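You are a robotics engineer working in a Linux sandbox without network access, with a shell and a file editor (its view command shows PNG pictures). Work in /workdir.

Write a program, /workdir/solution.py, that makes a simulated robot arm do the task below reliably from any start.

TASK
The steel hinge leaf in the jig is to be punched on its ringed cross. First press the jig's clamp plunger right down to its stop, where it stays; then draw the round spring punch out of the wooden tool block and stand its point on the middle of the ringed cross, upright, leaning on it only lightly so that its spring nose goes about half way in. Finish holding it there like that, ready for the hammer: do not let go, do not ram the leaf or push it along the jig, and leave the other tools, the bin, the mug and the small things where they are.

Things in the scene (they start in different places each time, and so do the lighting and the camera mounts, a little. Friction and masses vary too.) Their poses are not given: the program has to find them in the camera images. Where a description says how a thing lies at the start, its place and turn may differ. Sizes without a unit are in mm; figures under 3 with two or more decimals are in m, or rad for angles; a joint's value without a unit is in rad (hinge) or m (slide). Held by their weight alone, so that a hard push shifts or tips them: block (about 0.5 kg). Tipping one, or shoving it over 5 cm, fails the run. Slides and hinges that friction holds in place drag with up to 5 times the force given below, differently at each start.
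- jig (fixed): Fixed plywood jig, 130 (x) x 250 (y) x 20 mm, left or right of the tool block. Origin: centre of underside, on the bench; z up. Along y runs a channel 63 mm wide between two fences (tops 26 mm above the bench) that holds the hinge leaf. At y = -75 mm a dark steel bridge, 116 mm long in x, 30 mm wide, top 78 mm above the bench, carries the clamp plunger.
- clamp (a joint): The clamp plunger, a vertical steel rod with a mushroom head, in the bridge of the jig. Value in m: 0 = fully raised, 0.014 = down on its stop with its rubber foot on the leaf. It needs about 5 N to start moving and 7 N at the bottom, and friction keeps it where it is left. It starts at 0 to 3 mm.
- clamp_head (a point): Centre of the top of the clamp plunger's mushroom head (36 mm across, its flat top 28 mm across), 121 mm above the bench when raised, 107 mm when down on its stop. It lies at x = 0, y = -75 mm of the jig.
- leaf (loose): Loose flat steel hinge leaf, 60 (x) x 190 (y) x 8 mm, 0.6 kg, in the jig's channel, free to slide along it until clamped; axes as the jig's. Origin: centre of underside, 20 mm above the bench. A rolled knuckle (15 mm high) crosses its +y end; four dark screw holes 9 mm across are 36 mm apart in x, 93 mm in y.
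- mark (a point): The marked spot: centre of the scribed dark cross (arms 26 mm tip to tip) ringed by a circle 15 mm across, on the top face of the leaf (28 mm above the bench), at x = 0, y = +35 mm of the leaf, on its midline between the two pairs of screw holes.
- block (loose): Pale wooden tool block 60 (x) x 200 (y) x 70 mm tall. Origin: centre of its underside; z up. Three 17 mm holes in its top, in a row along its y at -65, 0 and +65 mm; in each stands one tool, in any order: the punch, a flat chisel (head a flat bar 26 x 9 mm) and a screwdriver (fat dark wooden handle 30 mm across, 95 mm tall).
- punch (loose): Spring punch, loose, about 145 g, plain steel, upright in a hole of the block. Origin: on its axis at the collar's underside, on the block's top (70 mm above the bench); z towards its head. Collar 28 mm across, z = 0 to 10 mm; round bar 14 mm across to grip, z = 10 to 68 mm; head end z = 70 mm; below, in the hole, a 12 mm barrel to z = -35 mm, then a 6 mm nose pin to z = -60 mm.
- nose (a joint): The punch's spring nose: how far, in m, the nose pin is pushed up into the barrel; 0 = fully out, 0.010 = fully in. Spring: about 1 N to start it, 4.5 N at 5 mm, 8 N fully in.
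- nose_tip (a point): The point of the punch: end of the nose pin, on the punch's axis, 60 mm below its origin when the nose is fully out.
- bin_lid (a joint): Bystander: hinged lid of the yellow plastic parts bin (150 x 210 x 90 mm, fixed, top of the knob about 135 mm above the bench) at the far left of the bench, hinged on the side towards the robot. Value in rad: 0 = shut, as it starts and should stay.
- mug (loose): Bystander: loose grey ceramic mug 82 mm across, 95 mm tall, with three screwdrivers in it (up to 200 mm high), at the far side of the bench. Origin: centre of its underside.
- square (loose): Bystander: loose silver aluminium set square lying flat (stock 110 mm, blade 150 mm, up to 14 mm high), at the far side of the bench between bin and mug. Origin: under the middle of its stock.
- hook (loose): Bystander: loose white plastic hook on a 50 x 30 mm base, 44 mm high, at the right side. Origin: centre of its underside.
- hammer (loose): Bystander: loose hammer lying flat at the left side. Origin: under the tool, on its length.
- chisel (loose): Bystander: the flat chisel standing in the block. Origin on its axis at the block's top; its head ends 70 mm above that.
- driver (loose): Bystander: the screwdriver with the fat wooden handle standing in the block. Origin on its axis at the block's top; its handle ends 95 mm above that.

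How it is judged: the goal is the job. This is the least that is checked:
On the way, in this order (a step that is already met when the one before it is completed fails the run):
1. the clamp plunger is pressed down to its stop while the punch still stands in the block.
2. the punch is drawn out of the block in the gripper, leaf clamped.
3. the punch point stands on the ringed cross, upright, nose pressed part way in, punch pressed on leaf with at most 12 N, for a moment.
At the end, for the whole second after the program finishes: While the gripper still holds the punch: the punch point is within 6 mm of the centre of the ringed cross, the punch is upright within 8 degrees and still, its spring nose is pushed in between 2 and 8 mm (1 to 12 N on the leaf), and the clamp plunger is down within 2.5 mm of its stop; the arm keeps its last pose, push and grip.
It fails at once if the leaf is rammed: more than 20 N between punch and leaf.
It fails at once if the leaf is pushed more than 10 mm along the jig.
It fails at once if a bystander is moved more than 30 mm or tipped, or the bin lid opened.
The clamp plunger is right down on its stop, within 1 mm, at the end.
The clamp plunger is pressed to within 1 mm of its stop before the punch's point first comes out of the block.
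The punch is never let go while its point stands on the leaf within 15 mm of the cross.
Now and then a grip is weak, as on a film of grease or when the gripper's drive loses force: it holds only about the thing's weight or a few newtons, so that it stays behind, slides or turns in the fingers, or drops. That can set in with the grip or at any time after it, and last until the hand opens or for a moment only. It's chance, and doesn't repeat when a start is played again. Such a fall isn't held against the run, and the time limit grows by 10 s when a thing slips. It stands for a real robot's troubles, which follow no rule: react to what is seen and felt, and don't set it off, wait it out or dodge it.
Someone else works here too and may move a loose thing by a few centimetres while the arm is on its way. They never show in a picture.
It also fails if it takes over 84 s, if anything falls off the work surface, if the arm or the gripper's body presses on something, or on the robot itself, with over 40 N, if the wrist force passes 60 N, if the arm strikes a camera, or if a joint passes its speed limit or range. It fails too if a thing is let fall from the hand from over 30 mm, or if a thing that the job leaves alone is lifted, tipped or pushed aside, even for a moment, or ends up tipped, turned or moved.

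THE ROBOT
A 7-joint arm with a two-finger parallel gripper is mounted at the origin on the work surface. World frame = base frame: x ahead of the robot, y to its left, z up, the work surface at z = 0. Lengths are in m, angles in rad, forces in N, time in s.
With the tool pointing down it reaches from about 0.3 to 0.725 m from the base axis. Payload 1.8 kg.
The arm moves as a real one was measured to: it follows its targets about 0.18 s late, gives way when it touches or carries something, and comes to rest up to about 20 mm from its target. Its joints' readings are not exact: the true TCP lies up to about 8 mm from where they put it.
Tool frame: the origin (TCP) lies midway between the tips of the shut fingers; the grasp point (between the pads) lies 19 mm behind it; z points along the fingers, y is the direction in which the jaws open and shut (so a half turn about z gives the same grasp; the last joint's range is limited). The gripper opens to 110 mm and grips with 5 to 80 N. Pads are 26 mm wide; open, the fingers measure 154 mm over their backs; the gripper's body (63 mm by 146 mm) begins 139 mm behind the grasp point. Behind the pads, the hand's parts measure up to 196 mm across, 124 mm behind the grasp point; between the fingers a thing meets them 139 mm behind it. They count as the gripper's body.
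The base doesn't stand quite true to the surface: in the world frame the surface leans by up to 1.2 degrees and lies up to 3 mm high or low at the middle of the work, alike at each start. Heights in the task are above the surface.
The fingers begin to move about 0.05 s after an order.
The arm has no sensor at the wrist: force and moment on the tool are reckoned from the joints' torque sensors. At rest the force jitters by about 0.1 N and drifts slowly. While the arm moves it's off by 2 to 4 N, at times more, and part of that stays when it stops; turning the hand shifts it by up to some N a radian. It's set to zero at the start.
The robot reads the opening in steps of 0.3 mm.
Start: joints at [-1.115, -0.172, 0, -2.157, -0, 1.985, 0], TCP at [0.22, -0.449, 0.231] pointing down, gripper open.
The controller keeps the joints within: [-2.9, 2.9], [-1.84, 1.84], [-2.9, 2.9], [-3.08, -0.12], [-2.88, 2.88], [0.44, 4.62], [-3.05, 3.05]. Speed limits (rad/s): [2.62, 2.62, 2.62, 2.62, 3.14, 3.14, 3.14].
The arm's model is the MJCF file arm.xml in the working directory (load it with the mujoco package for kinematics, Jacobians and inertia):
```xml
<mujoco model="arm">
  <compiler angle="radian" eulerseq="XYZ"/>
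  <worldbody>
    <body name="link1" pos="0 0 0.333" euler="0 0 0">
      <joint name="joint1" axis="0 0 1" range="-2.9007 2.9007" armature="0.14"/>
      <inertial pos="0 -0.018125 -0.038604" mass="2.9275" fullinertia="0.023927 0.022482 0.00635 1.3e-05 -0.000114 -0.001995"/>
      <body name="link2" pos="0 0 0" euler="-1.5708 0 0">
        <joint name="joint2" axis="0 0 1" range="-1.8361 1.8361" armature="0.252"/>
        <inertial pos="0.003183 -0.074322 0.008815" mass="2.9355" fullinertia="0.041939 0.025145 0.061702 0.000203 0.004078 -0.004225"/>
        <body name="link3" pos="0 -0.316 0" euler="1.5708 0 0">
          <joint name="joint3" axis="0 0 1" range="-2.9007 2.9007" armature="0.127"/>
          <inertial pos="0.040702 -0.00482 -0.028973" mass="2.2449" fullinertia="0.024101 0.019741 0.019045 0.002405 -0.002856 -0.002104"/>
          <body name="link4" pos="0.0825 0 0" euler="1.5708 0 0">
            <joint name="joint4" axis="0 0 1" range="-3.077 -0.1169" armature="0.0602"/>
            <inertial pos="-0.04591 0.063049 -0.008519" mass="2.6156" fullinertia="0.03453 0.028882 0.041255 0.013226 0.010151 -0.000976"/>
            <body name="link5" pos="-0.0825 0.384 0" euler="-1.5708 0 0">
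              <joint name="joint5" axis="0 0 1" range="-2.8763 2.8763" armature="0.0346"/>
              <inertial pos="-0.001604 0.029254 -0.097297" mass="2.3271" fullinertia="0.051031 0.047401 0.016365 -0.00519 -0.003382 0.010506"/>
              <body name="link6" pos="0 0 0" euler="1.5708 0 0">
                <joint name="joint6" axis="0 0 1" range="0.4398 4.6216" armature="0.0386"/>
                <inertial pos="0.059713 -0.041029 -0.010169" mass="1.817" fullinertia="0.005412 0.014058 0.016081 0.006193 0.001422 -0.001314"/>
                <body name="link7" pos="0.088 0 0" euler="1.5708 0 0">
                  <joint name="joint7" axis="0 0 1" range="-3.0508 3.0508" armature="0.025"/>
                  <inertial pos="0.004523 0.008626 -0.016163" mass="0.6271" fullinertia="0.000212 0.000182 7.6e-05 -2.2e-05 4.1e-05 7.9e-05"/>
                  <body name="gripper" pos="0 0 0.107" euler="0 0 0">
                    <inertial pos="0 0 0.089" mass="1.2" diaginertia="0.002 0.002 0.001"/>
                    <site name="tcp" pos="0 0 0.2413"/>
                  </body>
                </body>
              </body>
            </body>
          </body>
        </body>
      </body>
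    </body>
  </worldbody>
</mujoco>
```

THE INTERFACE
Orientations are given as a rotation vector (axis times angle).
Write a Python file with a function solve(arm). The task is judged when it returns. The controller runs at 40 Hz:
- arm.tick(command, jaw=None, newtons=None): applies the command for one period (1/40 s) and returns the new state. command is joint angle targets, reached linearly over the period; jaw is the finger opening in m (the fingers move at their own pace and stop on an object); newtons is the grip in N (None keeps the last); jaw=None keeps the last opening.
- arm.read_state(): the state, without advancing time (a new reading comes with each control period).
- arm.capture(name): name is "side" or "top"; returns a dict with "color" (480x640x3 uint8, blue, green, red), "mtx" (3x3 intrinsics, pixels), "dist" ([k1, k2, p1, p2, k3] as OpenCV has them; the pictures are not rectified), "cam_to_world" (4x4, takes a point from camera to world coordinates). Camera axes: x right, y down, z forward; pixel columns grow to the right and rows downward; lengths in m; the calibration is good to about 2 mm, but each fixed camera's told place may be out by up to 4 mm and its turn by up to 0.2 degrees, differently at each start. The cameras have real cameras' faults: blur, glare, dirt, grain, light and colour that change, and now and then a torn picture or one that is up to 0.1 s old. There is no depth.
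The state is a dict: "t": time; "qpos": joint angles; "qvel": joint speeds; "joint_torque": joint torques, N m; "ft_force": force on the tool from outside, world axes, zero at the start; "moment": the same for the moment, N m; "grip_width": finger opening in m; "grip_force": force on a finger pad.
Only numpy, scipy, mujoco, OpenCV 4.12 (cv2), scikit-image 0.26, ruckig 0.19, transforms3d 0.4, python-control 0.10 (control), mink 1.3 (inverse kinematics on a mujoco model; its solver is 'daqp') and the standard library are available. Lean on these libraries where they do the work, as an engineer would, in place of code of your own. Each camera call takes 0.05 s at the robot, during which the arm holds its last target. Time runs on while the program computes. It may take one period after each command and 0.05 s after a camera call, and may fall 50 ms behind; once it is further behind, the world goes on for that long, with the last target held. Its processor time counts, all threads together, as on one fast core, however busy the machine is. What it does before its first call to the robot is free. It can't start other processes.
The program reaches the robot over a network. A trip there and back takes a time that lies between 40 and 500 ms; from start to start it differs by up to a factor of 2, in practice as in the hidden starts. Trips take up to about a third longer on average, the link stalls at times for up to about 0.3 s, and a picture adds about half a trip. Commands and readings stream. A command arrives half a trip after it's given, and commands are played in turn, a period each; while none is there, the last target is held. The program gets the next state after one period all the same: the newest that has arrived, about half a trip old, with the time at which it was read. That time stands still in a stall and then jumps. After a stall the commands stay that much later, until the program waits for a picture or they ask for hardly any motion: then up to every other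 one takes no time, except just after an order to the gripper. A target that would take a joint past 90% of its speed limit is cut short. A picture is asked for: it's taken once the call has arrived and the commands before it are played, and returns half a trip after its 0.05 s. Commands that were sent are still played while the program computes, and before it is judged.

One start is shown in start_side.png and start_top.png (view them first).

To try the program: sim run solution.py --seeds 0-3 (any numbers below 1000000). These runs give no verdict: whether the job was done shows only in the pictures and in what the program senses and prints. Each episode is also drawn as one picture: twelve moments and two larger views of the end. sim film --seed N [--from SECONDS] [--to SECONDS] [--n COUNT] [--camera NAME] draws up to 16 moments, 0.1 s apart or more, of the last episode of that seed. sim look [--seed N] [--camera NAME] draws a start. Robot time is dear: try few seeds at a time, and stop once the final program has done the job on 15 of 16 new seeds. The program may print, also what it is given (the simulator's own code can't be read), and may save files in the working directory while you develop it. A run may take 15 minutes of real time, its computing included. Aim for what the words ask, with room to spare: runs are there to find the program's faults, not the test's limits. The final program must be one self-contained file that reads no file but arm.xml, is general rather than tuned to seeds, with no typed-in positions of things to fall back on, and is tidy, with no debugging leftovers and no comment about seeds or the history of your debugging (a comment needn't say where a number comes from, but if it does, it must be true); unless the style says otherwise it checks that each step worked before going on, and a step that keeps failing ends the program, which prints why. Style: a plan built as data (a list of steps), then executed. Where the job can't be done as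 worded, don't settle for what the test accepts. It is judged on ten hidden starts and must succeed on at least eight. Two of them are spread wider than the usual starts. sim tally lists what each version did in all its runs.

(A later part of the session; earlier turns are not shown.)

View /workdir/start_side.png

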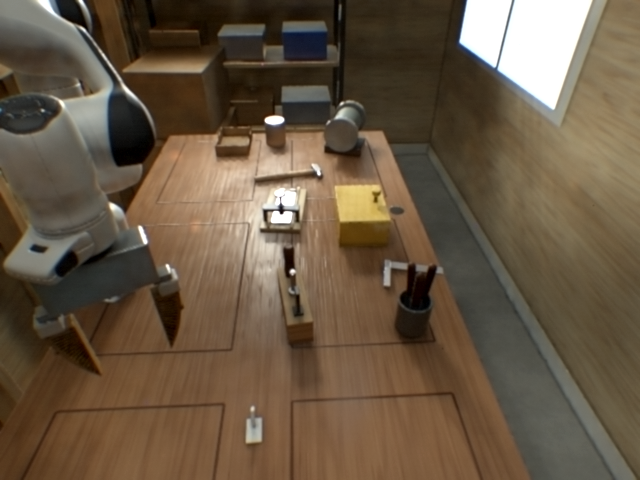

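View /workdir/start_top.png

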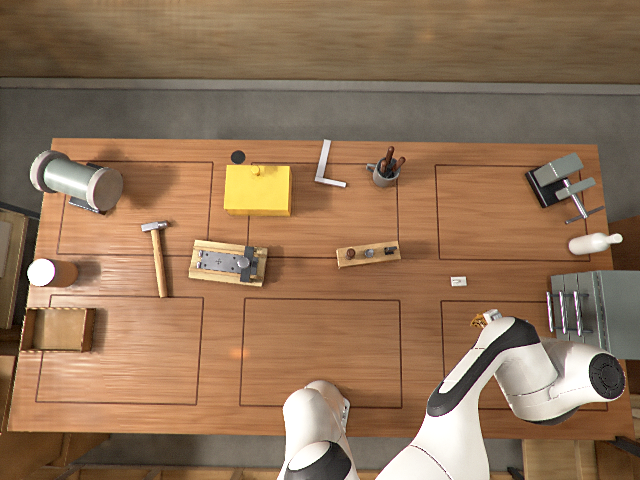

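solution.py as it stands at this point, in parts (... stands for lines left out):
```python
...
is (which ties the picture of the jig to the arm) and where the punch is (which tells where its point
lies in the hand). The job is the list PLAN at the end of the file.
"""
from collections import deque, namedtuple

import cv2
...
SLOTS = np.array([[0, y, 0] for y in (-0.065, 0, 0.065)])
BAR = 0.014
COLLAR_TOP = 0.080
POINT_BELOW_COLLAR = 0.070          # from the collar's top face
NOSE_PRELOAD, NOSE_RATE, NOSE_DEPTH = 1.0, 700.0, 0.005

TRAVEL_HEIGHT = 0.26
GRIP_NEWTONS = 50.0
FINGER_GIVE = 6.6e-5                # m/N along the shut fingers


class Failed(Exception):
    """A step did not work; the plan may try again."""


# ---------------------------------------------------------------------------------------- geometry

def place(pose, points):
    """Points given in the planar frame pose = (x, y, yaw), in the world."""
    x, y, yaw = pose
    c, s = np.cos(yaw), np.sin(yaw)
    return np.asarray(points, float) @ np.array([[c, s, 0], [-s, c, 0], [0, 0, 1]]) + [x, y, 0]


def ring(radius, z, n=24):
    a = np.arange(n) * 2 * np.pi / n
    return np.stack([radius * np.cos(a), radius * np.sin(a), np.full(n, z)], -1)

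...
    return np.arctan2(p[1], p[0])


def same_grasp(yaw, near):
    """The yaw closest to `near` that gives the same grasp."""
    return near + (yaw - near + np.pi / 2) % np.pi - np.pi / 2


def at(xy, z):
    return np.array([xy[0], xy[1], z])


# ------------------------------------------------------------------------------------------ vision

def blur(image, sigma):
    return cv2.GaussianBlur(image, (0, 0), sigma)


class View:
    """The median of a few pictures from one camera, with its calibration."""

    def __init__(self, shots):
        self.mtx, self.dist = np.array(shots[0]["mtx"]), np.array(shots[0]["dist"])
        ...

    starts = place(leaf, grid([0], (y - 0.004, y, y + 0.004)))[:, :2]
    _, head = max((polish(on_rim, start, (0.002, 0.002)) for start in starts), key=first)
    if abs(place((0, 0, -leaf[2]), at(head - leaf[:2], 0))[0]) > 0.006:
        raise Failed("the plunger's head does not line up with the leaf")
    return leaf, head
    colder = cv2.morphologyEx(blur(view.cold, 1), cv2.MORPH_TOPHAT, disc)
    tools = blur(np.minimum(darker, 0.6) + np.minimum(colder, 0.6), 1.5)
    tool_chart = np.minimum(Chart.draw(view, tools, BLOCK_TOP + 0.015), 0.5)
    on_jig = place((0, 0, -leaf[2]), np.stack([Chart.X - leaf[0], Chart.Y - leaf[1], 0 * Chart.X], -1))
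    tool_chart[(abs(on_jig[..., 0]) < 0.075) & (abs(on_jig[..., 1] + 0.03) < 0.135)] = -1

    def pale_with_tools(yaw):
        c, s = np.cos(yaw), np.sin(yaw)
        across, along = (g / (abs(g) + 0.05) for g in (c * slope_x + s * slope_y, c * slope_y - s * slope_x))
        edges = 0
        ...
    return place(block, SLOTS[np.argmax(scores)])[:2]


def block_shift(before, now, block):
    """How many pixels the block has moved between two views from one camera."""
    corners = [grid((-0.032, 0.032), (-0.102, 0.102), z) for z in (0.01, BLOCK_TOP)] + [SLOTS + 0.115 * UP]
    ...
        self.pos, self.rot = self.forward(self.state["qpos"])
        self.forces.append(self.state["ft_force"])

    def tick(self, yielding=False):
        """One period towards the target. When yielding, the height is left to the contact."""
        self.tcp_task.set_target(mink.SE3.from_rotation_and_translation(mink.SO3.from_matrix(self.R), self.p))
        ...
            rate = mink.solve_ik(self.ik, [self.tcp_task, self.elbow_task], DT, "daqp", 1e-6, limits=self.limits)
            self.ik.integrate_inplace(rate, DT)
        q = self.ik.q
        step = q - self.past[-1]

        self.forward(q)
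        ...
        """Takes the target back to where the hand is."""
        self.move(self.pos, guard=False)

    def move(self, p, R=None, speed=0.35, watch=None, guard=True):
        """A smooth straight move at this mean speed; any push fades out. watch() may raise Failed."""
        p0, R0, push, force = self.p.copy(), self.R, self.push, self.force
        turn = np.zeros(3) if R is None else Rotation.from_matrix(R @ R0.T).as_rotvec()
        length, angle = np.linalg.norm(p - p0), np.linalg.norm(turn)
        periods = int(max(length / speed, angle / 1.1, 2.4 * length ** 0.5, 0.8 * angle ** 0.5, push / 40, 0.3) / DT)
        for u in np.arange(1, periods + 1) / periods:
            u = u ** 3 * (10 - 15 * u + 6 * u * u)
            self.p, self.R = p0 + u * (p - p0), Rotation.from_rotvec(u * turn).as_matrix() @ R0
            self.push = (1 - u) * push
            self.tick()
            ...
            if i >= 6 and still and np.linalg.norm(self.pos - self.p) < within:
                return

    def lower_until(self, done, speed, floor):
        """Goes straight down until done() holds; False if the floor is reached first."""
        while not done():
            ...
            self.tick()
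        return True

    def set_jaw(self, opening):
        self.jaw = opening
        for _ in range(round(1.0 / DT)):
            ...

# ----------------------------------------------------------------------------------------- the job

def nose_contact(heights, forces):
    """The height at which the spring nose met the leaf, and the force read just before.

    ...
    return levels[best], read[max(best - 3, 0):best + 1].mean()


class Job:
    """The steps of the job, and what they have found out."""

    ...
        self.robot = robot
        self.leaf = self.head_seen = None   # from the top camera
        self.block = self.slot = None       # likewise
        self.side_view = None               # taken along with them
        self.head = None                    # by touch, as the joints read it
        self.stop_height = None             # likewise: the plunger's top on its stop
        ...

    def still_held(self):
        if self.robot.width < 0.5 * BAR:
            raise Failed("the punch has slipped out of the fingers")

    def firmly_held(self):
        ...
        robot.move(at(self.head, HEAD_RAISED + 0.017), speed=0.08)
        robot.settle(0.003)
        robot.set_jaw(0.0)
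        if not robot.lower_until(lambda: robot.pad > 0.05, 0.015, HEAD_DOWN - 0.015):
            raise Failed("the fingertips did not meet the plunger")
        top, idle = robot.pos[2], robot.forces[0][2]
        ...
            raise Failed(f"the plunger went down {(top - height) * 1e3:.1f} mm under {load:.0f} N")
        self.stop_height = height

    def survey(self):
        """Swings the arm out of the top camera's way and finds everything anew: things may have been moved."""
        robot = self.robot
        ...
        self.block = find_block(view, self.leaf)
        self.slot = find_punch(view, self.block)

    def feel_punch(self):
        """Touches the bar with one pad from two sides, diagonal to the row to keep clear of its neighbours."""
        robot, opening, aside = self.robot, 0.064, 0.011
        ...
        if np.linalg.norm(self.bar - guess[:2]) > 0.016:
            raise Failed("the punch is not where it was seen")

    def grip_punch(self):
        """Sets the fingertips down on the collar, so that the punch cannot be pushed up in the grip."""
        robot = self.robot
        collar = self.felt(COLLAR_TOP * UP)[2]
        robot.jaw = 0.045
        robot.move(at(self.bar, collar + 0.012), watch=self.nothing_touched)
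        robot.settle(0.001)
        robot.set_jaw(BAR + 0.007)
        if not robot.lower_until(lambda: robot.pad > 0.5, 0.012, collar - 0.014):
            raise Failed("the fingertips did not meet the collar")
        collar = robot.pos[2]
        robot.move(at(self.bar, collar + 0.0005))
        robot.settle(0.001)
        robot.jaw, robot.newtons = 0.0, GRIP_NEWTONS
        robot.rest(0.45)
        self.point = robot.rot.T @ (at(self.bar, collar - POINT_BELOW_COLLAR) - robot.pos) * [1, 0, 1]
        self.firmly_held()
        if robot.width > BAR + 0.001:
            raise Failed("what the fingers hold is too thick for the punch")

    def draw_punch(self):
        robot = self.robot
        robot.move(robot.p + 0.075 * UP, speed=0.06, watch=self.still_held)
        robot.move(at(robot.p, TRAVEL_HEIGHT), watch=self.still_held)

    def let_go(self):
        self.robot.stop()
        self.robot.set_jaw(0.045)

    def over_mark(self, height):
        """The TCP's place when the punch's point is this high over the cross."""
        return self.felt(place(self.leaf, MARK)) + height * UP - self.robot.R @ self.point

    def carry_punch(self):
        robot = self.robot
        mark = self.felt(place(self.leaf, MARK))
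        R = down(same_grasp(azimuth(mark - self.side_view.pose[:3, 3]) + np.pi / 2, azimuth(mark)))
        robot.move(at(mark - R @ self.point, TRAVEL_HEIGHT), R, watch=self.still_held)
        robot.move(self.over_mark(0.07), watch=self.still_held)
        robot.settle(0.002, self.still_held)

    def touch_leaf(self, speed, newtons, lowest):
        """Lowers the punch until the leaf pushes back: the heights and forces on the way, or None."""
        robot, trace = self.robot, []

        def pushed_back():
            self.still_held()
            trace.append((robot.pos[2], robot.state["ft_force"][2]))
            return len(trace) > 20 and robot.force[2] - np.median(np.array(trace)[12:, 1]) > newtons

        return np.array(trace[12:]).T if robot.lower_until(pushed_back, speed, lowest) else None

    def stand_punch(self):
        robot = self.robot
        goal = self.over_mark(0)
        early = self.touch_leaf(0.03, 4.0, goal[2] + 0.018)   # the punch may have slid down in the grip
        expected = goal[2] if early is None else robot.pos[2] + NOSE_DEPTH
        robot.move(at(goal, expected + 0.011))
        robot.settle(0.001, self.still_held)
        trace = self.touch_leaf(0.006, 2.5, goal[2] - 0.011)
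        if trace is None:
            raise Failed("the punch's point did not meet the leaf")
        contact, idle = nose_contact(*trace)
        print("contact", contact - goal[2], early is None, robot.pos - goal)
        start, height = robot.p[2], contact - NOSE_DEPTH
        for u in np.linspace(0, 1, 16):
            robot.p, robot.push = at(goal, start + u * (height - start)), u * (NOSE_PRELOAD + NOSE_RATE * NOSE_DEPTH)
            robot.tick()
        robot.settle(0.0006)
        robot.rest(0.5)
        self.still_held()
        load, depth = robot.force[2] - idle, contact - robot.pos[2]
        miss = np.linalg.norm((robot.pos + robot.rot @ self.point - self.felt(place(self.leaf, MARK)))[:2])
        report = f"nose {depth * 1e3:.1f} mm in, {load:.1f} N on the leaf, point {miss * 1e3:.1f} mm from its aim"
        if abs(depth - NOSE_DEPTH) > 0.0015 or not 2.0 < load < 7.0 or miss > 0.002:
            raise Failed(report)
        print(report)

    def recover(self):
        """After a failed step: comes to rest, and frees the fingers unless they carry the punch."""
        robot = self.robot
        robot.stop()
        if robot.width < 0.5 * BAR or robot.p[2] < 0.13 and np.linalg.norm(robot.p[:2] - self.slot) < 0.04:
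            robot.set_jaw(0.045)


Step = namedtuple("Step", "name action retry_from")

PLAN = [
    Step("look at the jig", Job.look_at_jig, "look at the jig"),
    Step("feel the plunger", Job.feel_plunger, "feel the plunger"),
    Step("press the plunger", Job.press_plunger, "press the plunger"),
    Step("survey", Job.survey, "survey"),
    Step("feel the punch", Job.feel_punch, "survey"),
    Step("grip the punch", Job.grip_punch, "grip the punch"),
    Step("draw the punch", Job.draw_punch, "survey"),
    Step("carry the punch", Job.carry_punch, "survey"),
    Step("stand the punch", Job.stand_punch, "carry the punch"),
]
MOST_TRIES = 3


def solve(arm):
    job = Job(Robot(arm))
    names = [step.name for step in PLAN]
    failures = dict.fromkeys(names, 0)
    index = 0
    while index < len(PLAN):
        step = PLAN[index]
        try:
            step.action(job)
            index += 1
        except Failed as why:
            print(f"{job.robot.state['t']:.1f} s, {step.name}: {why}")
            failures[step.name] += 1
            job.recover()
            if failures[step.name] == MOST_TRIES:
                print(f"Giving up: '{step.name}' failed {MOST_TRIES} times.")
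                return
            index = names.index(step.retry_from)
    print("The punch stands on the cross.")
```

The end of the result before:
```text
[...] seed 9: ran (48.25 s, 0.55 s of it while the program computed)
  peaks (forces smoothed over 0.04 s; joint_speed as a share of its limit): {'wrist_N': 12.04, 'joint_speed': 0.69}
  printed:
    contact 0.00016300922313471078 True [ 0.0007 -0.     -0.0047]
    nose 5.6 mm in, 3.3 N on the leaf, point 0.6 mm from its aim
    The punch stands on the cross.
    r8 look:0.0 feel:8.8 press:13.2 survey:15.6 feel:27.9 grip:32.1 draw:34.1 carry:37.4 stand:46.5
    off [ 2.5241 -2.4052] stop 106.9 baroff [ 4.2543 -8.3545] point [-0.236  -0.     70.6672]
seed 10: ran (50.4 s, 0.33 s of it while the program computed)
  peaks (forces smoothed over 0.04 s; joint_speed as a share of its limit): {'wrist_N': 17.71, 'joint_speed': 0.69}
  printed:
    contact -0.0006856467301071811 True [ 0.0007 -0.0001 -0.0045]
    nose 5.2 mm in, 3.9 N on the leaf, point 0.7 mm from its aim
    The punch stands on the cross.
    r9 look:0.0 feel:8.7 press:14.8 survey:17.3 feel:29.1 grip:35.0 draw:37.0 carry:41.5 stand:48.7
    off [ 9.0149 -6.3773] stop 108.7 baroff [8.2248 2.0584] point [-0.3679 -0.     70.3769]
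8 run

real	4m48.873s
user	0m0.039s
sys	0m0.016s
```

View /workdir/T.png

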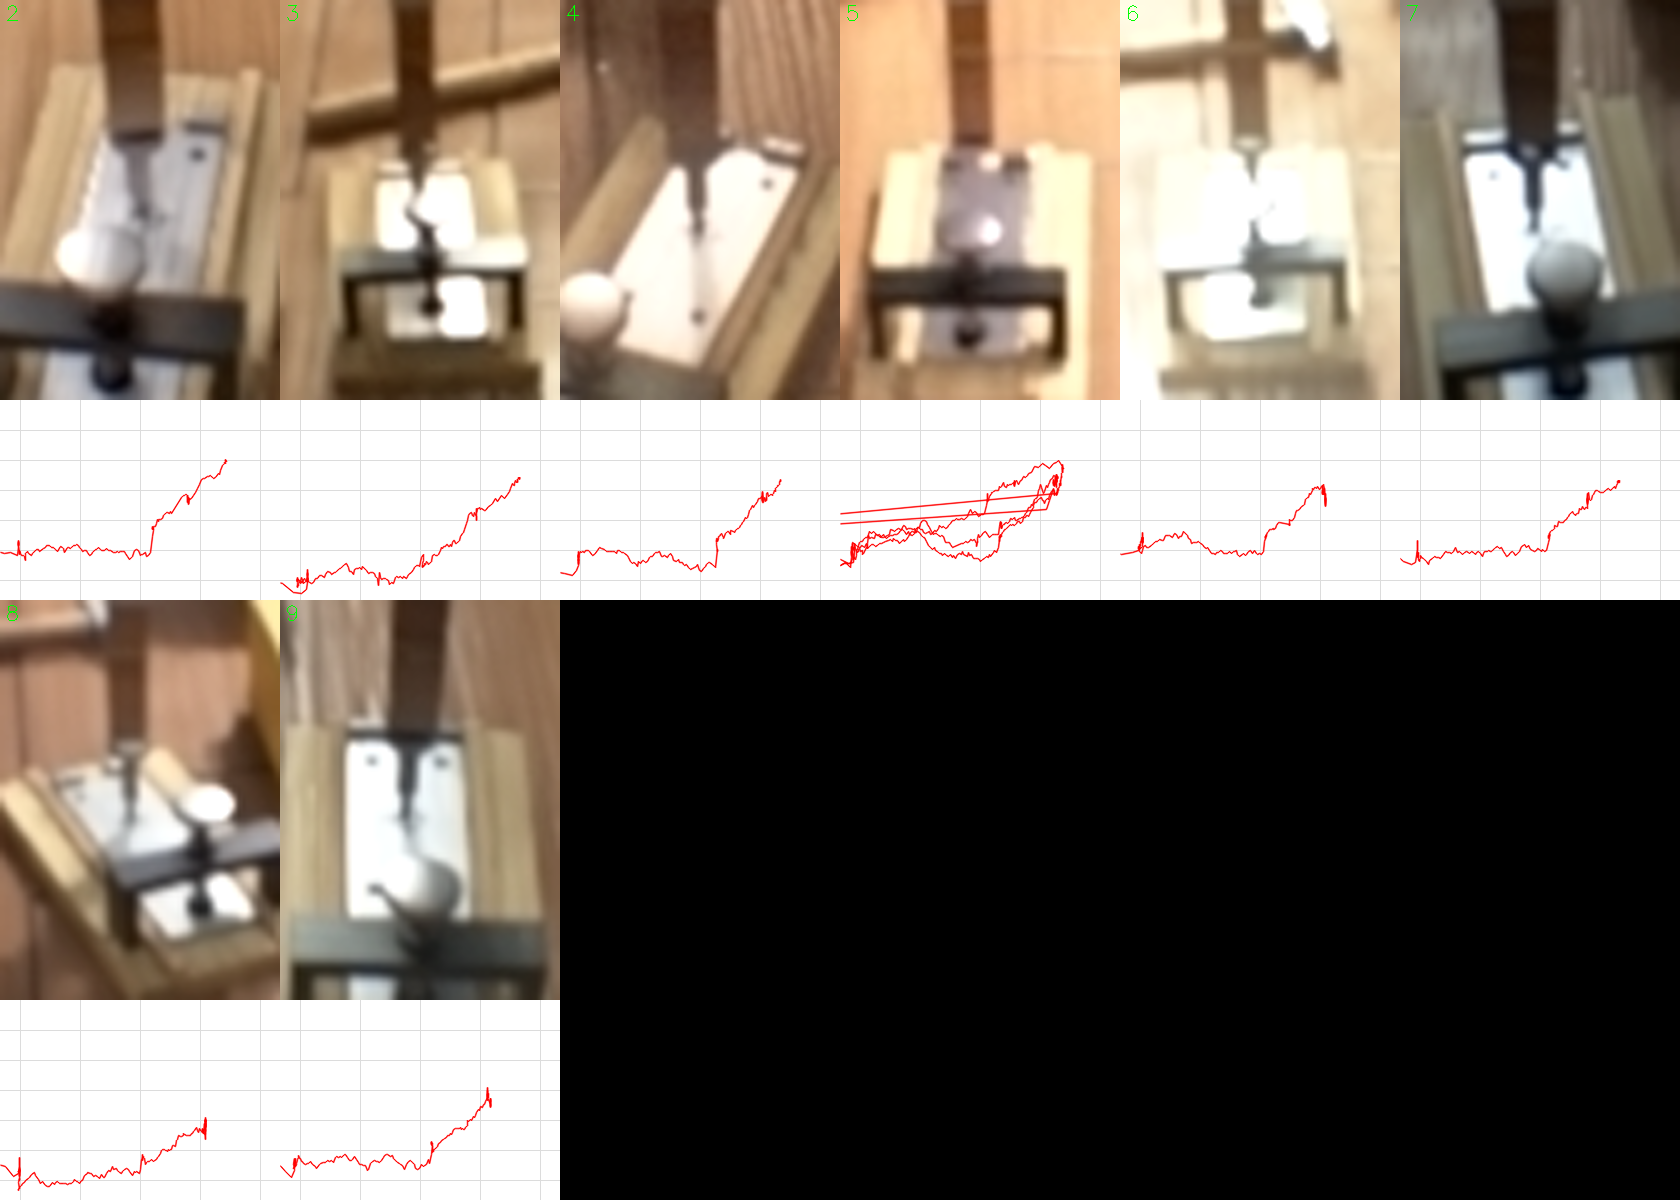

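```bash
cd /workdir; cat > an.py <<'E'
import pickle,sys,numpy as np,cv2
from solution import *
np.set_printoptions(precision=1,suppress=True,linewidth=200)
for k in range(int(sys.argv[1]),int(sys.argv[2])):
    L,P,I=pickle.load(open(f'd/r{k}.pkl','rb')); j=I[-1][2]
    v=View(P[0][5]); l0,h0=find_jig(v,.12); b0=find_block(v,l0)
    rt=lambda d,p: place((0,0,-azimuth(p)),at(d,0))[:2]*1e3
    G=[l for l in L if l['tag'].startswith('grip')]; i=next(i for i,l in enumerate(G) if l['grip_force']>.5); i0=i
    while G[i0]['grip_force']>.05: i0-=1
    Pr=[l for l in L if l['tag'].startswith('press')]; top=next(l for l in Pr if l['grip_force']>.05)['pos'][2]
    print(k,'r %.2f %.2f'%(np.hypot(*j['head']),np.hypot(*j['slot'])),'jig',rt(j['head']-j['head_seen'],j['head']),'blk',rt(j['bar']-j['slot'],j['bar']),'leafmove',(j['leaf']-l0)[:2]*1e3,'head',(j['head_seen']-h0)*1e3,'blockmove',(j['block']-b0)[:2]*1e3,'collar %.1f %.1f'%(G[i0]['pos'][2]*1e3,G[i]['pos'][2]*1e3),'stop %.1f stroke %.1f'%(j['stop_height']*1e3,(top-j['stop_height'])*1e3))
E
python an.py 0 10; sim tally
```

```text
0 r 0.56 0.58 jig [ 4.6 -2. ] blk [6.6 1.1] leafmove [-0.1 -0. ] head [-0.4 -1.5] blockmove [-0.1 -0.3] collar 80.5 80.1 stop 109.8 stroke 12.5
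1 r 0.56 0.46 jig [ 7.2 -6.4] blk [ 8.5 -4.1] leafmove [ 0.  -0.1] head [-0.1  0.8] blockmove [0.  0.1] collar 82.8 82.2 stop 107.4 stroke 12.3
2 r 0.54 0.58 jig [ 5.6 -2.1] blk [11.7 -3.1] leafmove [-0.  0.] head [-0.4  0.2] blockmove [-0.6 -0.2] collar 80.4 79.9 stop 110.5 stroke 14.0
3 r 0.49 0.47 jig [6.8 0.4] blk [5.7 1.2] leafmove [-0.  0.] head [ 0.8 -0.6] blockmove [-0.1  0. ] collar 83.4 83.1 stop 108.1 stroke 12.5
4 r 0.55 0.59 jig [ 8.9 -0.5] blk [10.5 -0.4] leafmove [0.1 0.2] head [-0.1 -0.6] blockmove [-0.1 -0.1] collar 80.3 80.0 stop 110.4 stroke 12.7
5 r 0.48 0.63 jig [ 5.4 -0.7] blk [ 7.2 -1.8] leafmove [-0. -0.] head [0.1 0.1] blockmove [-0.   0.2] collar 81.7 81.2 stop 108.3 stroke 13.3
6 r 0.54 0.64 jig [ 9.  -1.1] blk [11.  -3.1] leafmove [ 0. -0.] head [-0.4  0.1] blockmove [0.3 0.2] collar 81.8 81.2 stop 107.6 stroke 12.5
7 r 0.55 0.55 jig [6.8 0.5] blk [8.8 3.4] leafmove [-0. -0.] head [-0.4 -0.3] blockmove [0.3 0.1] collar 80.8 80.3 stop 109.9 stroke 13.9
8 r 0.61 0.71 jig [ 1.6 -3.1] blk [ 6.9 -6.3] leafmove [ 0. -0.] head [ 1.8 -0.7] blockmove [ 0.3 -0.1] collar 81.9 81.3 stop 106.9 stroke 11.8
9 r 0.65 0.53 jig [10.8 -2.5] blk [ 8.4 -1.4] leafmove [-0.1  0. ] head [-0.1 -1.3] blockmove [ 1.9 -3.3] collar 82.0 80.4 stop 108.7 stroke 13.5
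version 1, grab.py: 2 runs, on seeds 0-1; peak wrist force 0 N, highest fall 0 mm, largest shift of a thing to be left alone 0 mm
version 2, grab.py: 12 runs, on seeds 2-13; peak wrist force 0 N, highest fall 0 mm, largest shift of a thing to be left alone 0 mm
version 3, x.py: 2 runs, on seeds 1-2; peak wrist force 40 N, highest fall 0 mm, largest shift of a thing to be left alone 0 mm
version 4, x.py: 2 runs, on seeds 1-2; peak wrist force 24 N, highest fall 0 mm, largest shift of a thing to be left alone 8 mm
version 5, x.py: 2 runs, on seeds 1-2; peak wrist force 22 N, highest fall 0 mm, largest shift of a thing to be left alone 0 mm
version 6, x.py: 8 runs, on seeds 3-10; peak wrist force 23 N, highest fall 0 mm, largest shift of a thing to be left alone 0 mm
The program as it stands hasn't run.
```

```bash
cd /workdir; python - <<'E'
s=open('solution.py').read()
def rep(a,b):
    global s
    assert s.count(a)==1,(a,s.count(a)); s=s.replace(a,b)
def between(a,b,new):
    global s
    i=s.index(a); j=s.index(b,i) if b else len(s); s=s[:i]+new+s[j:]

rep('''POINT_BELOW_COLLAR = 0.070          # from the collar's top face
''','''POINT_BELOW_COLLAR = 0.070          # from the collar's top face
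PUNCH_PARTS = [(-0.060, -0.035, 0.003), (-0.035, 0, 0.006), (0, 0.010, 0.014), (0.010, 0.070, 0.007)]  # from, to, radius
LYING_SLOPE = np.arctan2(0.014 - 0.007, 0.058)      # a fallen punch rests on its collar and its head
''')
rep('''FINGER_GIVE = 6.6e-5                # m/N along the shut fingers
''','''FINGER_GIVE = 6.6e-5                # m/N along the shut fingers
PAD_GIVE = 0.0005                   # how far the fingertips go on between touching and feeling it clearly
''')
rep('''def same_grasp(''','''def heading(yaw):
    return np.array([np.cos(yaw), np.sin(yaw), 0.0])


def turned(axis, angle):
    return Rotation.from_rotvec(np.asarray(axis) * angle).as_matrix()


def same_grasp(''')
rep('''def at(xy, z):
    return np.array([xy[0], xy[1], z])
''','''def at(xy, z):
    return np.array([xy[0], xy[1], z])


def local(pose, points):
    """World points in the planar frame pose."""
    return place((0, 0, -pose[2]), np.asarray(points) - at(pose, 0))


def over_jig(leaf, points, margin=0.0):
    p = local(leaf, points)
    return (abs(p[..., 0]) < 0.065 + margin) & (abs(p[..., 1] + 0.03) < 0.125 + margin)
''')
between("    on_jig = place(","\n    def pale_with_tools","    tool_chart[over_jig(leaf, np.stack([Chart.X, Chart.Y, 0 * Chart.X], -1), 0.01)] = -1\n")
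rep("abs(place((0, 0, -leaf[2]), at(head - leaf[:2], 0))[0])","abs(local(leaf, at(head, 0))[0])")
rep('''def block_shift(''','''def find_fallen_punch(before, now, leaf, arm_bearing):
    """Looks for the punch's outline in what is new on the bench.

    Gives the pose (origin at the collar, x towards the head) and the height it lies on, or None.
    """
    change = blur(now.log - before.log, 0.7)
    change -= blur(change, 15)
    new = np.maximum(change[..., 0] - change[..., 2], 0) + 0.3 * abs(change.mean(2))
    chart = np.minimum(blur(Chart.draw(now, new, 0.015), 1), 0.3)
    chart[abs(np.arctan2(Chart.Y, Chart.X) - arm_bearing) < 0.3] = 0
    xs = np.linspace(-0.04, 0.05, 7)

    def streak(yaw):
        along = Chart.under(chart, yaw, grid(xs, [0]))
        return along.mean(0) + np.sort(along, 0)[1] - Chart.under(chart, yaw, grid(xs, (-0.024, 0.024))).mean(0)

    xs_fine, ys_fine = np.arange(-0.08, 0.09, 0.002), np.arange(-0.024, 0.025, 0.002)
    shape = sum((start <= xs_fine[:, None]) & (xs_fine[:, None] < end) & (abs(ys_fine) < radius)
                for start, end, radius in PUNCH_PARTS)
    shape = blur(shape.astype(np.float32), 1.3).ravel()
    found = []
    for pose in Chart.best_poses(streak, 3):
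        floor = LEAF_TOP if over_jig(leaf, at(pose, 0)) else 0.0
        points = grid(xs_fine, ys_fine, floor + 0.012)
        for flip in (0, np.pi):
            for shift in (-0.012, 0.012):
                start = at(place(pose, [shift, 0, 0]), pose[2] + flip)
                found.append((*polish(lambda p: np.corrcoef(now.sample(new, place(p, points)), shape)[0, 1],
                                      start, (0.004, 0.004, 0.04)), floor))
    score, pose, floor = max(found, key=first)
    print("fallen", score, pose, floor, sorted([round(f[0], 2) for f in found])[::-1])
    return (pose, floor) if score > 0.55 else None


def block_shift(''')

# robot
between("    def tick(self, yielding","        step = q - self.past[-1]",'''    def reach(self, ik, p, R):
        """Brings the joints of ik to the pose, from nearby."""
        self.tcp_task.set_target(mink.SE3.from_rotation_and_translation(mink.SO3.from_matrix(R), p))
        for _ in range(2):
            rate = mink.solve_ik(ik, [self.tcp_task, self.elbow_task], DT, "daqp", 1e-6, limits=self.limits)
            ik.integrate_inplace(rate, DT)
        return ik.q

    def effort(self, poses):
        """Tries out straight moves through the poses: the largest joint rate on them, inf if out of reach."""
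        ik, (p0, R0), worst = mink.Configuration(self.model, self.ik.q), (self.p, self.R), 0.0
        for p, R in poses:
            turn = Rotation.from_matrix(R @ R0.T).as_rotvec()
            count = int(max(np.linalg.norm(p - p0) / 0.03, np.linalg.norm(turn) / 0.1)) + 1
            for u in np.arange(1, count + 1) / count:
                q0, goal = ik.q, p0 + u * (p - p0)
                q = self.reach(ik, goal, turned(turn, u) @ R0)
                pos, rot = self.forward(q)
                if np.linalg.norm(pos - goal) > 0.001 or np.abs(rot - turned(turn, u) @ R0).max() > 0.01:
                    return np.inf
                worst = max(worst, np.abs(q - q0).max())
            p0, R0 = p, R
        return worst

    def tick(self, yielding=False):
        """One period towards the target. When yielding, the height is left to the contact."""
        q = self.reach(self.ik, self.p, self.R)
''')
rep("Rotation.from_rotvec(u * turn).as_matrix() @ R0","turned(turn, u) @ R0")
rep("speed=0.35, watch=None, guard=True):","speed=0.35, spin=1.1, watch=None, guard=True):")
rep("angle / 1.1","angle / spin").replace if False else rep("angle / 1.1","angle / spin")
rep("at this mean speed;","at these mean speeds;")
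between("    def lower_until(","    def set_jaw",'''    def creep(self, direction, speed, distance, done):
        """Goes straight on until done() holds; False if the distance is used up first."""
        while not done():
            if distance < 0:
                return False
            self.p = self.p + speed * DT * direction * self.fresh
            distance -= speed * DT * self.fresh
            self.tick()
        return True

''')
between("def nose_contact","class Job:",'''def nose_contact(heights, forces, expected, doubt):
    """The height at which the spring nose met the leaf, and how much the force has risen since.

    The reading wanders as the arm moves, so it is its changes that are matched: to the jump of the
    spring's preload and the ramp that follows. The expected height, good to `doubt`, is weighed in.
    """
    levels = np.arange(heights[0], heights.min(), -0.0003)
    read = np.interp(-levels, -np.minimum.accumulate(heights), forces)
    depths = levels[:, None] - levels
    wander = read - np.where(depths > 0, NOSE_PRELOAD + NOSE_RATE * depths, 0)
    misfit = np.square((wander[:, 2:] - wander[:, :-2]) / 0.5).sum(1)
    early = (levels - expected) / doubt
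    best = np.argmin(misfit + np.minimum(early, 4) ** 2)    # a slip can make the contact early, never late
    return levels[best], forces[-3:].mean() - read[max(best - 3, 0):best + 1].mean()


''')
between("        self.side_view = None","    def rise(",'''        self.top_view = self.side_view = None
        self.bearing = None                 # of the arm, while those views were taken
        self.fallen = None                  # pose and floor of the punch, if it lies on the bench
        self.head = None                    # by touch, as the joints read it
        self.stop_height = None             # likewise: the plunger's top on its stop
        self.bar = None                     # likewise: the punch in the block
        self.point = None                   # the punch's point in the tool frame
        self.doubt = None                   # how well its height is known
        self.point_felt = False             # whether it has been located anew since the punch last slipped
        self.stance = None                  # the hand's orientation over the jig

    def felt(self, seen):
        """Where the joints will read a place that the top camera gives.

        The difference is known at the plunger; most of it is the arm's, and turns with it.
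        """
        difference = at(self.head - self.head_seen, self.stop_height - HEAD_DOWN)
        return seen + turned(UP, azimuth(seen) - azimuth(self.head_seen)) @ difference

''')
rep("        if not robot.lower_until(lambda: robot.pad > 0.05, 0.015, HEAD_DOWN - 0.015):","        if not robot.creep(-UP, 0.015, 0.045, lambda: robot.pad > 0.05):")
between("    def survey(","    def feel_punch",'''    def stand_aside(self):
        self.rise(0.2)
        self.robot.move(at(0.44 * heading(self.bearing), TRAVEL_HEIGHT), down(self.bearing))
        self.robot.settle(0.01)

    def survey(self):
        """With the arm out of the top camera's way, finds everything anew: things may have been moved."""
        side = np.sign(azimuth(self.leaf))
        self.bearing = side * min(max(side * azimuth(self.head), side * azimuth(self.leaf)) + 0.6, 1.3)
        self.stand_aside()
        self.top_view, self.side_view = self.robot.look("top"), self.robot.look("side")
        self.leaf, head = find_jig(self.top_view, HEAD_DOWN)
        self.head_seen = (self.head_seen + head) / 2
        self.block = find_block(self.top_view, self.leaf)
        self.slot = find_punch(self.top_view, self.block)

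''')
between("    def grip_punch",None,'''    def grip_punch(self):
        """Sets the fingertips down on the collar, so that the punch cannot be pushed up in the grip."""
        robot = self.robot
        robot.jaw = 0.045
        robot.move(at(self.bar, self.felt(at(self.slot, COLLAR_TOP))[2] + 0.010), watch=self.nothing_touched)
        robot.settle(0.001)
        robot.set_jaw(BAR + 0.007)
        if not robot.creep(-UP, 0.012, 0.026, lambda: robot.pad > 0.5):
            raise Failed("the fingertips did not meet the collar")
        collar = robot.pos[2] + PAD_GIVE
        robot.move(at(self.bar, collar))
        robot.settle(0.001)
        self.close_on_bar()
        self.point = robot.rot.T @ (at(self.bar, collar - POINT_BELOW_COLLAR) - robot.pos) * [1, 0, 1]
        self.doubt, self.point_felt = 0.0007, False
        self.stance = down(same_grasp(np.pi, robot.yaw + azimuth(self.leaf) - azimuth(self.bar)))

    def close_on_bar(self):
        """Grips; a grip that feels weak is opened and taken again."""
        robot = self.robot
        for _ in range(MOST_TRIES):
            robot.jaw, robot.newtons = 0.0, GRIP_NEWTONS
            robot.rest(0.5)
            if not 0.5 * BAR < robot.width < BAR + 0.001:
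                raise Failed(f"the fingers shut to {robot.width * 1e3:.0f} mm, which is not the punch's bar")
            if robot.pad > 0.5 * GRIP_NEWTONS:
                return
            print(f"The grip holds with only {robot.pad:.0f} N; taking it again.")
            robot.set_jaw(BAR + 0.016)
        raise Failed("the grip stays weak")

    def draw_punch(self):
        robot = self.robot
        seat = robot.p
        try:
            robot.move(seat + 0.07 * UP, speed=0.06, watch=self.firmly_held)
        except Failed:
            robot.stop()
            if robot.width > 0.5 * BAR:     # back into its hole before letting go
                robot.move(seat, speed=0.06)
                robot.settle(0.003)
            raise
        robot.move(at(robot.p, TRAVEL_HEIGHT), watch=self.still_held)

    def with_point_at(self, place_felt):
        """The TCP's place that puts the punch's point there."""
        return place_felt - self.stance @ self.point

    def carry_punch(self):
        robot = self.robot
        over = self.with_point_at(self.felt(place(self.leaf, MARK)) + 0.065 * UP)
        robot.move(at(over, max(robot.p[2], over[2])), self.stance, watch=self.still_held)
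        robot.move(over, watch=self.still_held)
        robot.settle(0.003, self.still_held)

    def stand_punch(self):
        """Feels its way down onto the leaf and stops with the nose half way in."""
        robot, trace = self.robot, []
        mark = self.felt(place(self.leaf, MARK))
        goal = self.with_point_at(mark)

        def rise_in_force():
            self.still_held()
            trace.append((robot.pos[2], robot.state["ft_force"][2]))
            return robot.force[2] - np.median(np.array(trace)[12:, 1]) if len(trace) > 20 else 0.0

        def contact():
            return nose_contact(*np.array(trace[12:]).T, goal[2], self.doubt)

        def nose_in():
            rise = rise_in_force()
            if rise < 2.0 and robot.pos[2] > goal[2] - 0.003:
                return False
            height, load = contact()
            return rise > 7.0 or load > 1.5 and height - robot.pos[2] > NOSE_DEPTH - 0.0007

        start = goal + (0.009 + 2 * self.doubt) * UP
        if robot.creep(-UP, 0.03, robot.p[2] - start[2] - 0.004, lambda: rise_in_force() > 4.0):
            self.has_slid(robot.pos[2] + NOSE_DEPTH - goal[2], 0.003)
        robot.move(start)
        robot.settle(0.001, self.still_held)
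        trace.clear()
        if not robot.creep(-UP, 0.006, 0.028 + 5 * self.doubt, nose_in):
            raise Failed("the punch's point did not meet the leaf")
        height, load = contact()
        if height - goal[2] > 0.003 and not self.point_felt:
            self.has_slid(height - goal[2], 0.001)
        robot.rest(0.6)
        self.still_held()
        depth = height - robot.pos[2]
        miss = np.linalg.norm((robot.pos + robot.rot @ self.point - mark)[:2])
        report = f"nose {depth * 1e3:.1f} mm in, about {load:.1f} N on the leaf, point {miss * 1e3:.1f} mm from its aim"
        print("contact", height - goal[2])
        if abs(depth - NOSE_DEPTH) > 0.0018 or miss > 0.002:
            self.point = self.point - self.stance.T @ UP * (height - goal[2])
            raise Failed(report)
        print(f"The punch stands on the cross: {report}, grip {robot.pad:.0f} N.")

    def has_slid(self, by, doubt):
        self.point = self.point - self.stance.T @ UP * by
        self.doubt, self.point_felt = doubt, False
        raise Shifted(f"the punch has slid {by * 1e3:.0f} mm down in the grip")

    def feel_point(self):
        """After a slip the punch may be askew: touches the plunger's head with the nose pin from three sides."""
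        robot, standoff = self.robot, 0.042
        centre = at(self.head, self.stop_height - 0.018)
        sides = self.leaf[2] + np.array([0, np.pi / 2, np.pi])

        def beside(side):
            return self.with_point_at(centre + standoff * heading(side))

        robot.move(at(robot.p, max(robot.p[2], beside(sides[0])[2] + 0.045)), watch=self.still_held)
        robot.move(beside(sides[0]) + 0.045 * UP, self.stance, spin=0.6, watch=self.still_held)
        touches = []
        for side in sides:
            if touches:
                robot.move(beside(side - np.pi / 4), speed=0.1)
            robot.move(beside(side), speed=0.08, watch=self.still_held)
            robot.settle(0.003)
            pushes = []

            def pushed_back():
                self.still_held()
                pushes.append(robot.force @ heading(side))
                return len(pushes) > 16 and pushes[-1] - np.median(pushes[8:]) > 3.0

            if not robot.creep(-heading(side), 0.014, standoff, pushed_back):
                raise Failed("the nose pin did not meet the plunger's head")
            touches.append((robot.pos + robot.rot @ self.point)[:2])
            robot.move(beside(side))
        touches = np.array(touches) - self.head
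        *middle, power = np.linalg.solve(np.c_[2 * touches, np.ones(3)], np.square(touches).sum(1))
        radius = np.sqrt(power + np.square(middle).sum())
        print("circle", middle, radius)
        if not HEAD_RADIUS - 0.002 < radius < HEAD_RADIUS + 0.008:
            raise Failed("the touches do not fit the plunger's head")
        self.point = self.point - self.stance.T @ at(middle, 0)
        self.point_felt = True
        robot.move(robot.p + 0.04 * UP, watch=self.still_held)

    def look_for_punch(self):
        """After the punch was lost: it lies on the bench, or it has stayed in the block."""
        self.robot.set_jaw(0.045)
        self.stand_aside()
        self.fallen = find_fallen_punch(self.top_view, self.robot.look("top"), self.leaf, self.bearing)
        if self.fallen is None:
            view = self.robot.look("top")
            if np.linalg.norm(find_punch(view, find_block(view, self.leaf)) - self.slot) > 0.03:
                raise Failed("the punch is not to be seen")
            raise InBlock("the punch has stayed in the block")

    def plan_pick_up(self, grasp, axis):
        """A leaning grasp of the lying punch, and a stance that holds it upright, both within reach."""
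        robot, mark = self.robot, self.felt(place(self.leaf, MARK))
        hand = np.array([[x, y, z] for x in (-0.04, 0.04) for y in (-0.09, 0, 0.09) for z in (-0.14, -0.19)])
        sideways = np.cross(UP, heading(azimuth(axis)))
        for lean in np.radians([42, 30, 18]):
            options = []
            for yaw in (azimuth(axis), azimuth(-axis)):
                R = turned(sideways, lean) @ down(yaw)
                body = grasp + hand @ R.T
                on_block = local(self.block, body)
                if ((abs(on_block[:, 0]) < 0.05) & (abs(on_block[:, 1]) < 0.12) & (body[:, 2] < 0.18)
                        | over_jig(self.leaf, body) & (body[:, 2] < 0.115)).any():
                    continue
                there = [(at(grasp, TRAVEL_HEIGHT), R), (grasp, R), (at(grasp, TRAVEL_HEIGHT), R)]
                if robot.effort(there) == np.inf:
                    continue
                upright = turned(sideways, -np.arccos(axis[2])) @ R
                for fingers in azimuth(mark) + np.radians([-90, -60, -30, 30, 60, 90]):
                    stance = turned(UP, fingers - azimuth(upright[:, 2])) @ upright
                    onward = [(at(mark, TRAVEL_HEIGHT), stance), (mark + 0.09 * UP, stance)]
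                    options.append((robot.effort(there + onward), R, stance))
            if options and min(options, key=first)[0] < 0.25:
                return min(options, key=first)[1:]
        raise Failed("the fallen punch lies where the hand cannot take it")

    def pick_up_punch(self):
        """Takes the fallen punch by its bar with the hand leaning, and turns it upright over the jig."""
        robot, (pose, floor) = self.robot, self.fallen
        axis = np.cos(LYING_SLOPE) * heading(pose[2]) - np.sin(LYING_SLOPE) * UP
        origin = self.felt(at(pose, floor + 0.014)) - 0.010 * axis[2] * UP
        grasp = origin + 0.032 * axis
        R, self.stance = self.plan_pick_up(grasp, axis)
        robot.jaw = 0.05
        robot.move(at(grasp, TRAVEL_HEIGHT), R, spin=0.7)
        robot.move(grasp + 0.025 * UP, speed=0.15, watch=self.nothing_touched)
        robot.settle(0.002)
        if not robot.creep(-UP, 0.02, 0.045, lambda: robot.pad > 0.5):
            raise Failed("the fingertips did not meet the bench")
        robot.move(at(grasp, robot.pos[2] + 0.002))
        robot.settle(0.002)
        robot.close_until_touch(0.05, 0.5 * BAR)
        self.close_on_bar()
        self.point = robot.rot.T @ (origin - 0.060 * axis - robot.pos) * [1, 0, 1]
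        self.doubt, self.point_felt = 0.005, False
        robot.move(at(robot.p, TRAVEL_HEIGHT), speed=0.2, watch=self.still_held)
        robot.move(at(self.felt(place(self.leaf, MARK)), TRAVEL_HEIGHT), self.stance, spin=0.7, watch=self.still_held)

    def back_off(self):
        """Before a step is tried again: comes to rest and gives the fingers room, unless they carry the punch."""
        robot = self.robot
        robot.stop()
        in_block = self.bar is not None and np.linalg.norm(robot.p - at(self.bar, COLLAR_TOP)) < 0.02
        if in_block or robot.width < 0.5 * BAR:
            robot.set_jaw(0.045)
        elif self.point is not None and robot.newtons == GRIP_NEWTONS:
            robot.move(robot.p + 0.02 * UP, guard=False)


# Each step: what it does, the step that follows it, and where to take up again if it fails.
Step = namedtuple("Step", "name action then otherwise")

PLAN = [
    Step("look at the jig", Job.look_at_jig, "feel the plunger", "look at the jig"),
    Step("feel the plunger", Job.feel_plunger, "press the plunger", "feel the plunger"),
    Step("press the plunger", Job.press_plunger, "survey", "press the plunger"),
    Step("survey", Job.survey, "feel the punch", "survey"),
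    Step("feel the punch", Job.feel_punch, "grip the punch", "survey"),
    Step("grip the punch", Job.grip_punch, "draw the punch", "survey"),
    Step("draw the punch", Job.draw_punch, "carry the punch", "grip the punch"),
    Step("carry the punch", Job.carry_punch, "stand the punch", "carry the punch"),
    Step("stand the punch", Job.stand_punch, None, "stand the punch"),
    # Only after a slip:
    Step("look for the punch", Job.look_for_punch, "pick the punch up", "look for the punch"),
    Step("pick the punch up", Job.pick_up_punch, "feel the point", "look for the punch"),
    Step("feel the point", Job.feel_point, "carry the punch", "feel the point"),
]
# Troubles that call for the same step wherever they arise.
REMEDIES = {Lost: "look for the punch", InBlock: "survey", Shifted: "feel the point"}


def solve(arm):
    job = Job(Robot(arm))
    steps = {step.name: step for step in PLAN}
    failures = Counter()
    name = PLAN[0].name
    while name:
        step = steps[name]
        try:
            step.action(job)
            name = step.then
        except Failed as trouble:
            print(f"{job.robot.state['t']:.1f} s, {step.name}: {trouble}")
            job.back_off()
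            failures[step.name] += 1
            if failures[step.name] == MOST_TRIES:
                print(f"Giving up: '{step.name}' has failed {MOST_TRIES} times.")
                return
            name = REMEDIES.get(type(trouble), step.otherwise)
''')
rep("from collections import deque","from collections import Counter, deque")
rep("GRIP_NEWTONS = 50.0\n","GRIP_NEWTONS = 50.0\nMOST_TRIES = 3\n")
rep('''may try again."""
''','''may try again."""


class Lost(Failed):
    """The punch is no longer in the fingers."""


class InBlock(Failed):
    """The lost punch stands in the block."""


class Shifted(Failed):
    """The punch is still held, but has moved in the fingers."""
''')
rep('raise Failed("the punch has slipped out','raise Lost("the punch has slipped out')
open('solution.py','w').write(s)
E
cat > nc.py <<'E'
import pickle,numpy as np
from solution import *
for k in range(10):
    L,P,I=pickle.load(open(f'd/r{k}.pkl','rb')); j=I[-1][2]; z0=j['stop_height']-.079+j['point'][2]-.0005
    S=[l for l in L if l['tag'].startswith('stand')]; S=[l for l in S if l['t']<S[0]['t']+8.5]
    i=max(i for i,l in enumerate(S) if l['pos'][2]>z0+.0095); z=np.array([l['pos'][2] for l in S[i:]]); f=np.array([l['ft_force'][2] for l in S[i:]]); n=np.argmax(z<z0-.0043)
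    print(k,[np.round((np.array(nose_contact(z[:n],f[:n],z0+e,d))-[z0,0])*[1e3,1],1).tolist() for e,d in((0,.0007),(0,.005),(-.003,.0007),(-.005,.0007),(.002,.0007))])
E
python nc.py
cat >> dev.py <<'E'
import builtins
def fence_check(job):
    r=job.robot; mark=job.felt(place(job.leaf,MARK)); res=[]
    def go(p,**k): r.move(job.with_point_at(p),**k)
    def touch(p,d):
        go(at(p,mark[2]+.065),speed=.1); go(p,speed=.08); r.settle(.002); F=[]
        def done():
            F.append(r.force@-d); return len(F)>16 and F[-1]-np.median(F[8:])>2.7
        r.creep(d,.01,.03,done); t=r.pos+r.rot@job.point; go(p); go(at(p,mark[2]+.065),speed=.1); return local(at(mark,job.leaf[2]),t)*1e3
    r.move(r.p+.05*UP); ex,ey=heading(job.leaf[2]),heading(job.leaf[2]+np.pi/2)
    a=touch(mark+.048*ex-.011*UP+.012*ex*0+.034*ex,-ex); b=touch(mark-.082*ex-.011*UP-0*ex,ex)
    c=touch(mark+.05*ey+.003*UP+.018*ex,ey)
    print('TRUTH lateral centre %.1f halfwidth %.1f knuckle %.1f'%((a[0]+b[0])/2,(a[0]-b[0])/2,c[1]))
E
cat > inj.py <<'E'

_carry=Job.carry_punch
def inject(job):
    r=job.robot
    if not getattr(inject,'done',0):
        inject.done=1; h=Robot.hold; n=[int(abs(job.leaf[0]*1e5))%28+22]
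        def hold2(s):
            n[0]-=1
            if n[0]==0: s.jaw=.03
            if n[0]==-10: s.jaw=0
            if -14<n[0]<=0:
                h(s); return
            h(s)
        Robot.hold=hold2
    _carry(job)
PLAN[7]=wrap(PLAN[7]._replace(action=inject))
E
cat > truth.py <<'E'

def st(job):
    Job.stand_punch(job); fence_check(job)
PLAN[8]=wrap(PLAN[8]._replace(action=st))
E
cat > go.sh <<'E'
cat solution.py dev.py $2 > x.py; sim run x.py --seeds $1 | grep -v "printed:"
E
sh go.sh 11-14 truth.py
```

```text
0 [[-0.4, 3.9], [-0.4, 3.9], [-0.4, 3.9], [-0.4, 3.9], [1.7, 4.6]]
1 [[-0.1, 3.8], [-0.1, 3.8], [-2.8, 2.1], [-3.1, 1.9], [-0.1, 3.8]]
2 [[-0.3, 4.1], [-0.3, 4.1], [-0.3, 4.1], [-0.3, 4.1], [-0.3, 4.1]]
3 [[-0.4, 3.4], [-3.1, 2.0], [-3.1, 2.0], [-3.1, 2.0], [1.4, 4.4]]
4 [[-0.8, 4.0], [-0.8, 4.0], [-0.8, 4.0], [-0.8, 4.0], [-0.8, 4.0]]
5 [[0.2, 2.9], [0.2, 2.9], [-3.7, 0.4], [-4.0, 0.2], [0.2, 2.9]]
6 [[0.2, 4.4], [0.2, 4.4], [0.2, 4.4], [0.2, 4.4], [0.2, 4.4]]
7 [[0.1, 4.0], [-0.2, 3.8], [-3.2, 1.4], [-0.2, 3.8], [0.1, 4.0]]
8 [[0.5, 2.9], [0.5, 2.9], [-2.2, 1.4], [-4.3, 0.2], [0.5, 2.9]]
9 [[-0.3, 3.3], [-0.3, 3.3], [-3.3, 0.9], [-4.2, 0.3], [-0.3, 3.3]]
seed 11: ran (69.6 s, 0.59 s of it while the program computed)
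  peaks (forces smoothed over 0.04 s; joint_speed as a share of its limit): {'wrist_N': 17.2, 'joint_speed': 0.89}
    The grip holds with only 9 N; taking it again.
    contact -0.0004184972497558448
    The punch stands on the cross: nose 5.8 mm in, about 2.9 N on the leaf, point 0.5 mm from its aim, grip 50 N.
    TRUTH lateral centre -3.4 halfwidth 59.4 knuckle 78.7
    r12 look:0.0 feel:8.5 press:14.3 survey:16.7 feel:29.0 grip:34.5 draw:36.5 carry:39.6 stand:67.8
    off [ 6.7253 -6.5132] stop 111.8 baroff [10.4411  2.2812] point [ 0.045   0.     69.5524]
seed 12: ran (56.65 s, 0.57 s of it while the program computed)
  peaks (forces smoothed over 0.04 s; joint_speed as a share of its limit): {'wrist_N': 11.81, 'joint_speed': 0.69}
    contact -0.0008485691964640468
    43.4 s, stand the punch: nose 5.5 mm in, about 3.7 N on the leaf, point 6.4 mm from its aim
    contact -3.2492199919742504e-05
    48.9 s, stand the punch: nose 5.6 mm in, about 5.4 N on the leaf, point 6.4 mm from its aim
    contact -7.186527068259174e-05
    54.2 s, stand the punch: nose 5.8 mm in, about 5.1 N on the leaf, point 6.6 mm from its aim
    Giving up: 'stand the punch' has failed 3 times.
    r10 look:0.0 feel:9.0 press:13.6 survey:16.1 feel:27.1 grip:31.2 draw:33.1 carry:36.9 stand:43.4 stand:48.9 stand:54.2
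    off [ 6.6329 -4.1557] stop 107.3 baroff [  7.0501 -11.733 ] point [ 0.5928  0.     69.1367]
seed 13: ran (75.7 s, 0.54 s of it while the program computed)
  peaks (forces smoothed over 0.04 s; joint_speed as a share of its limit): {'wrist_N': 17.2, 'joint_speed': 0.8}
    35.6 s, draw the punch: the grip is weak
    contact -0.00022134721272855373
    The punch stands on the cross: nose 5.6 mm in, about 3.1 N on the leaf, point 0.7 mm from its aim, grip 50 N.
    TRUTH lateral centre -0.6 halfwidth 65.5 knuckle 76.2
    r13 look:0.0 feel:8.8 press:14.5 survey:17.1 feel:29.5 grip:34.9 draw:35.6 grip:40.7 draw:42.6 carry:45.8 stand:73.8
    off [ 3.3712 -2.1885] stop 107.6 baroff [ 1.2516 -7.809 ] point [ 0.4317 -0.     69.8228]
seed 14: ran (65.4 s, 0.61 s of it while the program computed)
  peaks (forces smoothed over 0.04 s; joint_speed as a share of its limit): {'wrist_N': 13.54, 'joint_speed': 0.69}
    contact 0.0002717429598270982
    The punch stands on the cross: nose 6.3 mm in, about 3.2 N on the leaf, point 0.9 mm from its aim, grip 50 N.
    TRUTH lateral centre -4.5 halfwidth 61.9 knuckle 60.3
    r11 look:0.0 feel:8.6 press:12.9 survey:15.2 feel:27.3 grip:31.7 draw:33.6 carry:37.8 stand:63.6
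    off [ 5.3248 -4.5628] stop 108.1 baroff [  4.008  -10.3093] point [ 0.6628 -0.     70.7113]
seed 11 drawn, picture: /workdir/pics/film_32_11.png
seed 12 drawn, picture: /workdir/pics/film_32_12.png
seed 13 drawn, picture: /workdir/pics/film_32_13.png
seed 14 drawn, picture: /workdir/pics/film_32_14.png
4 run
```

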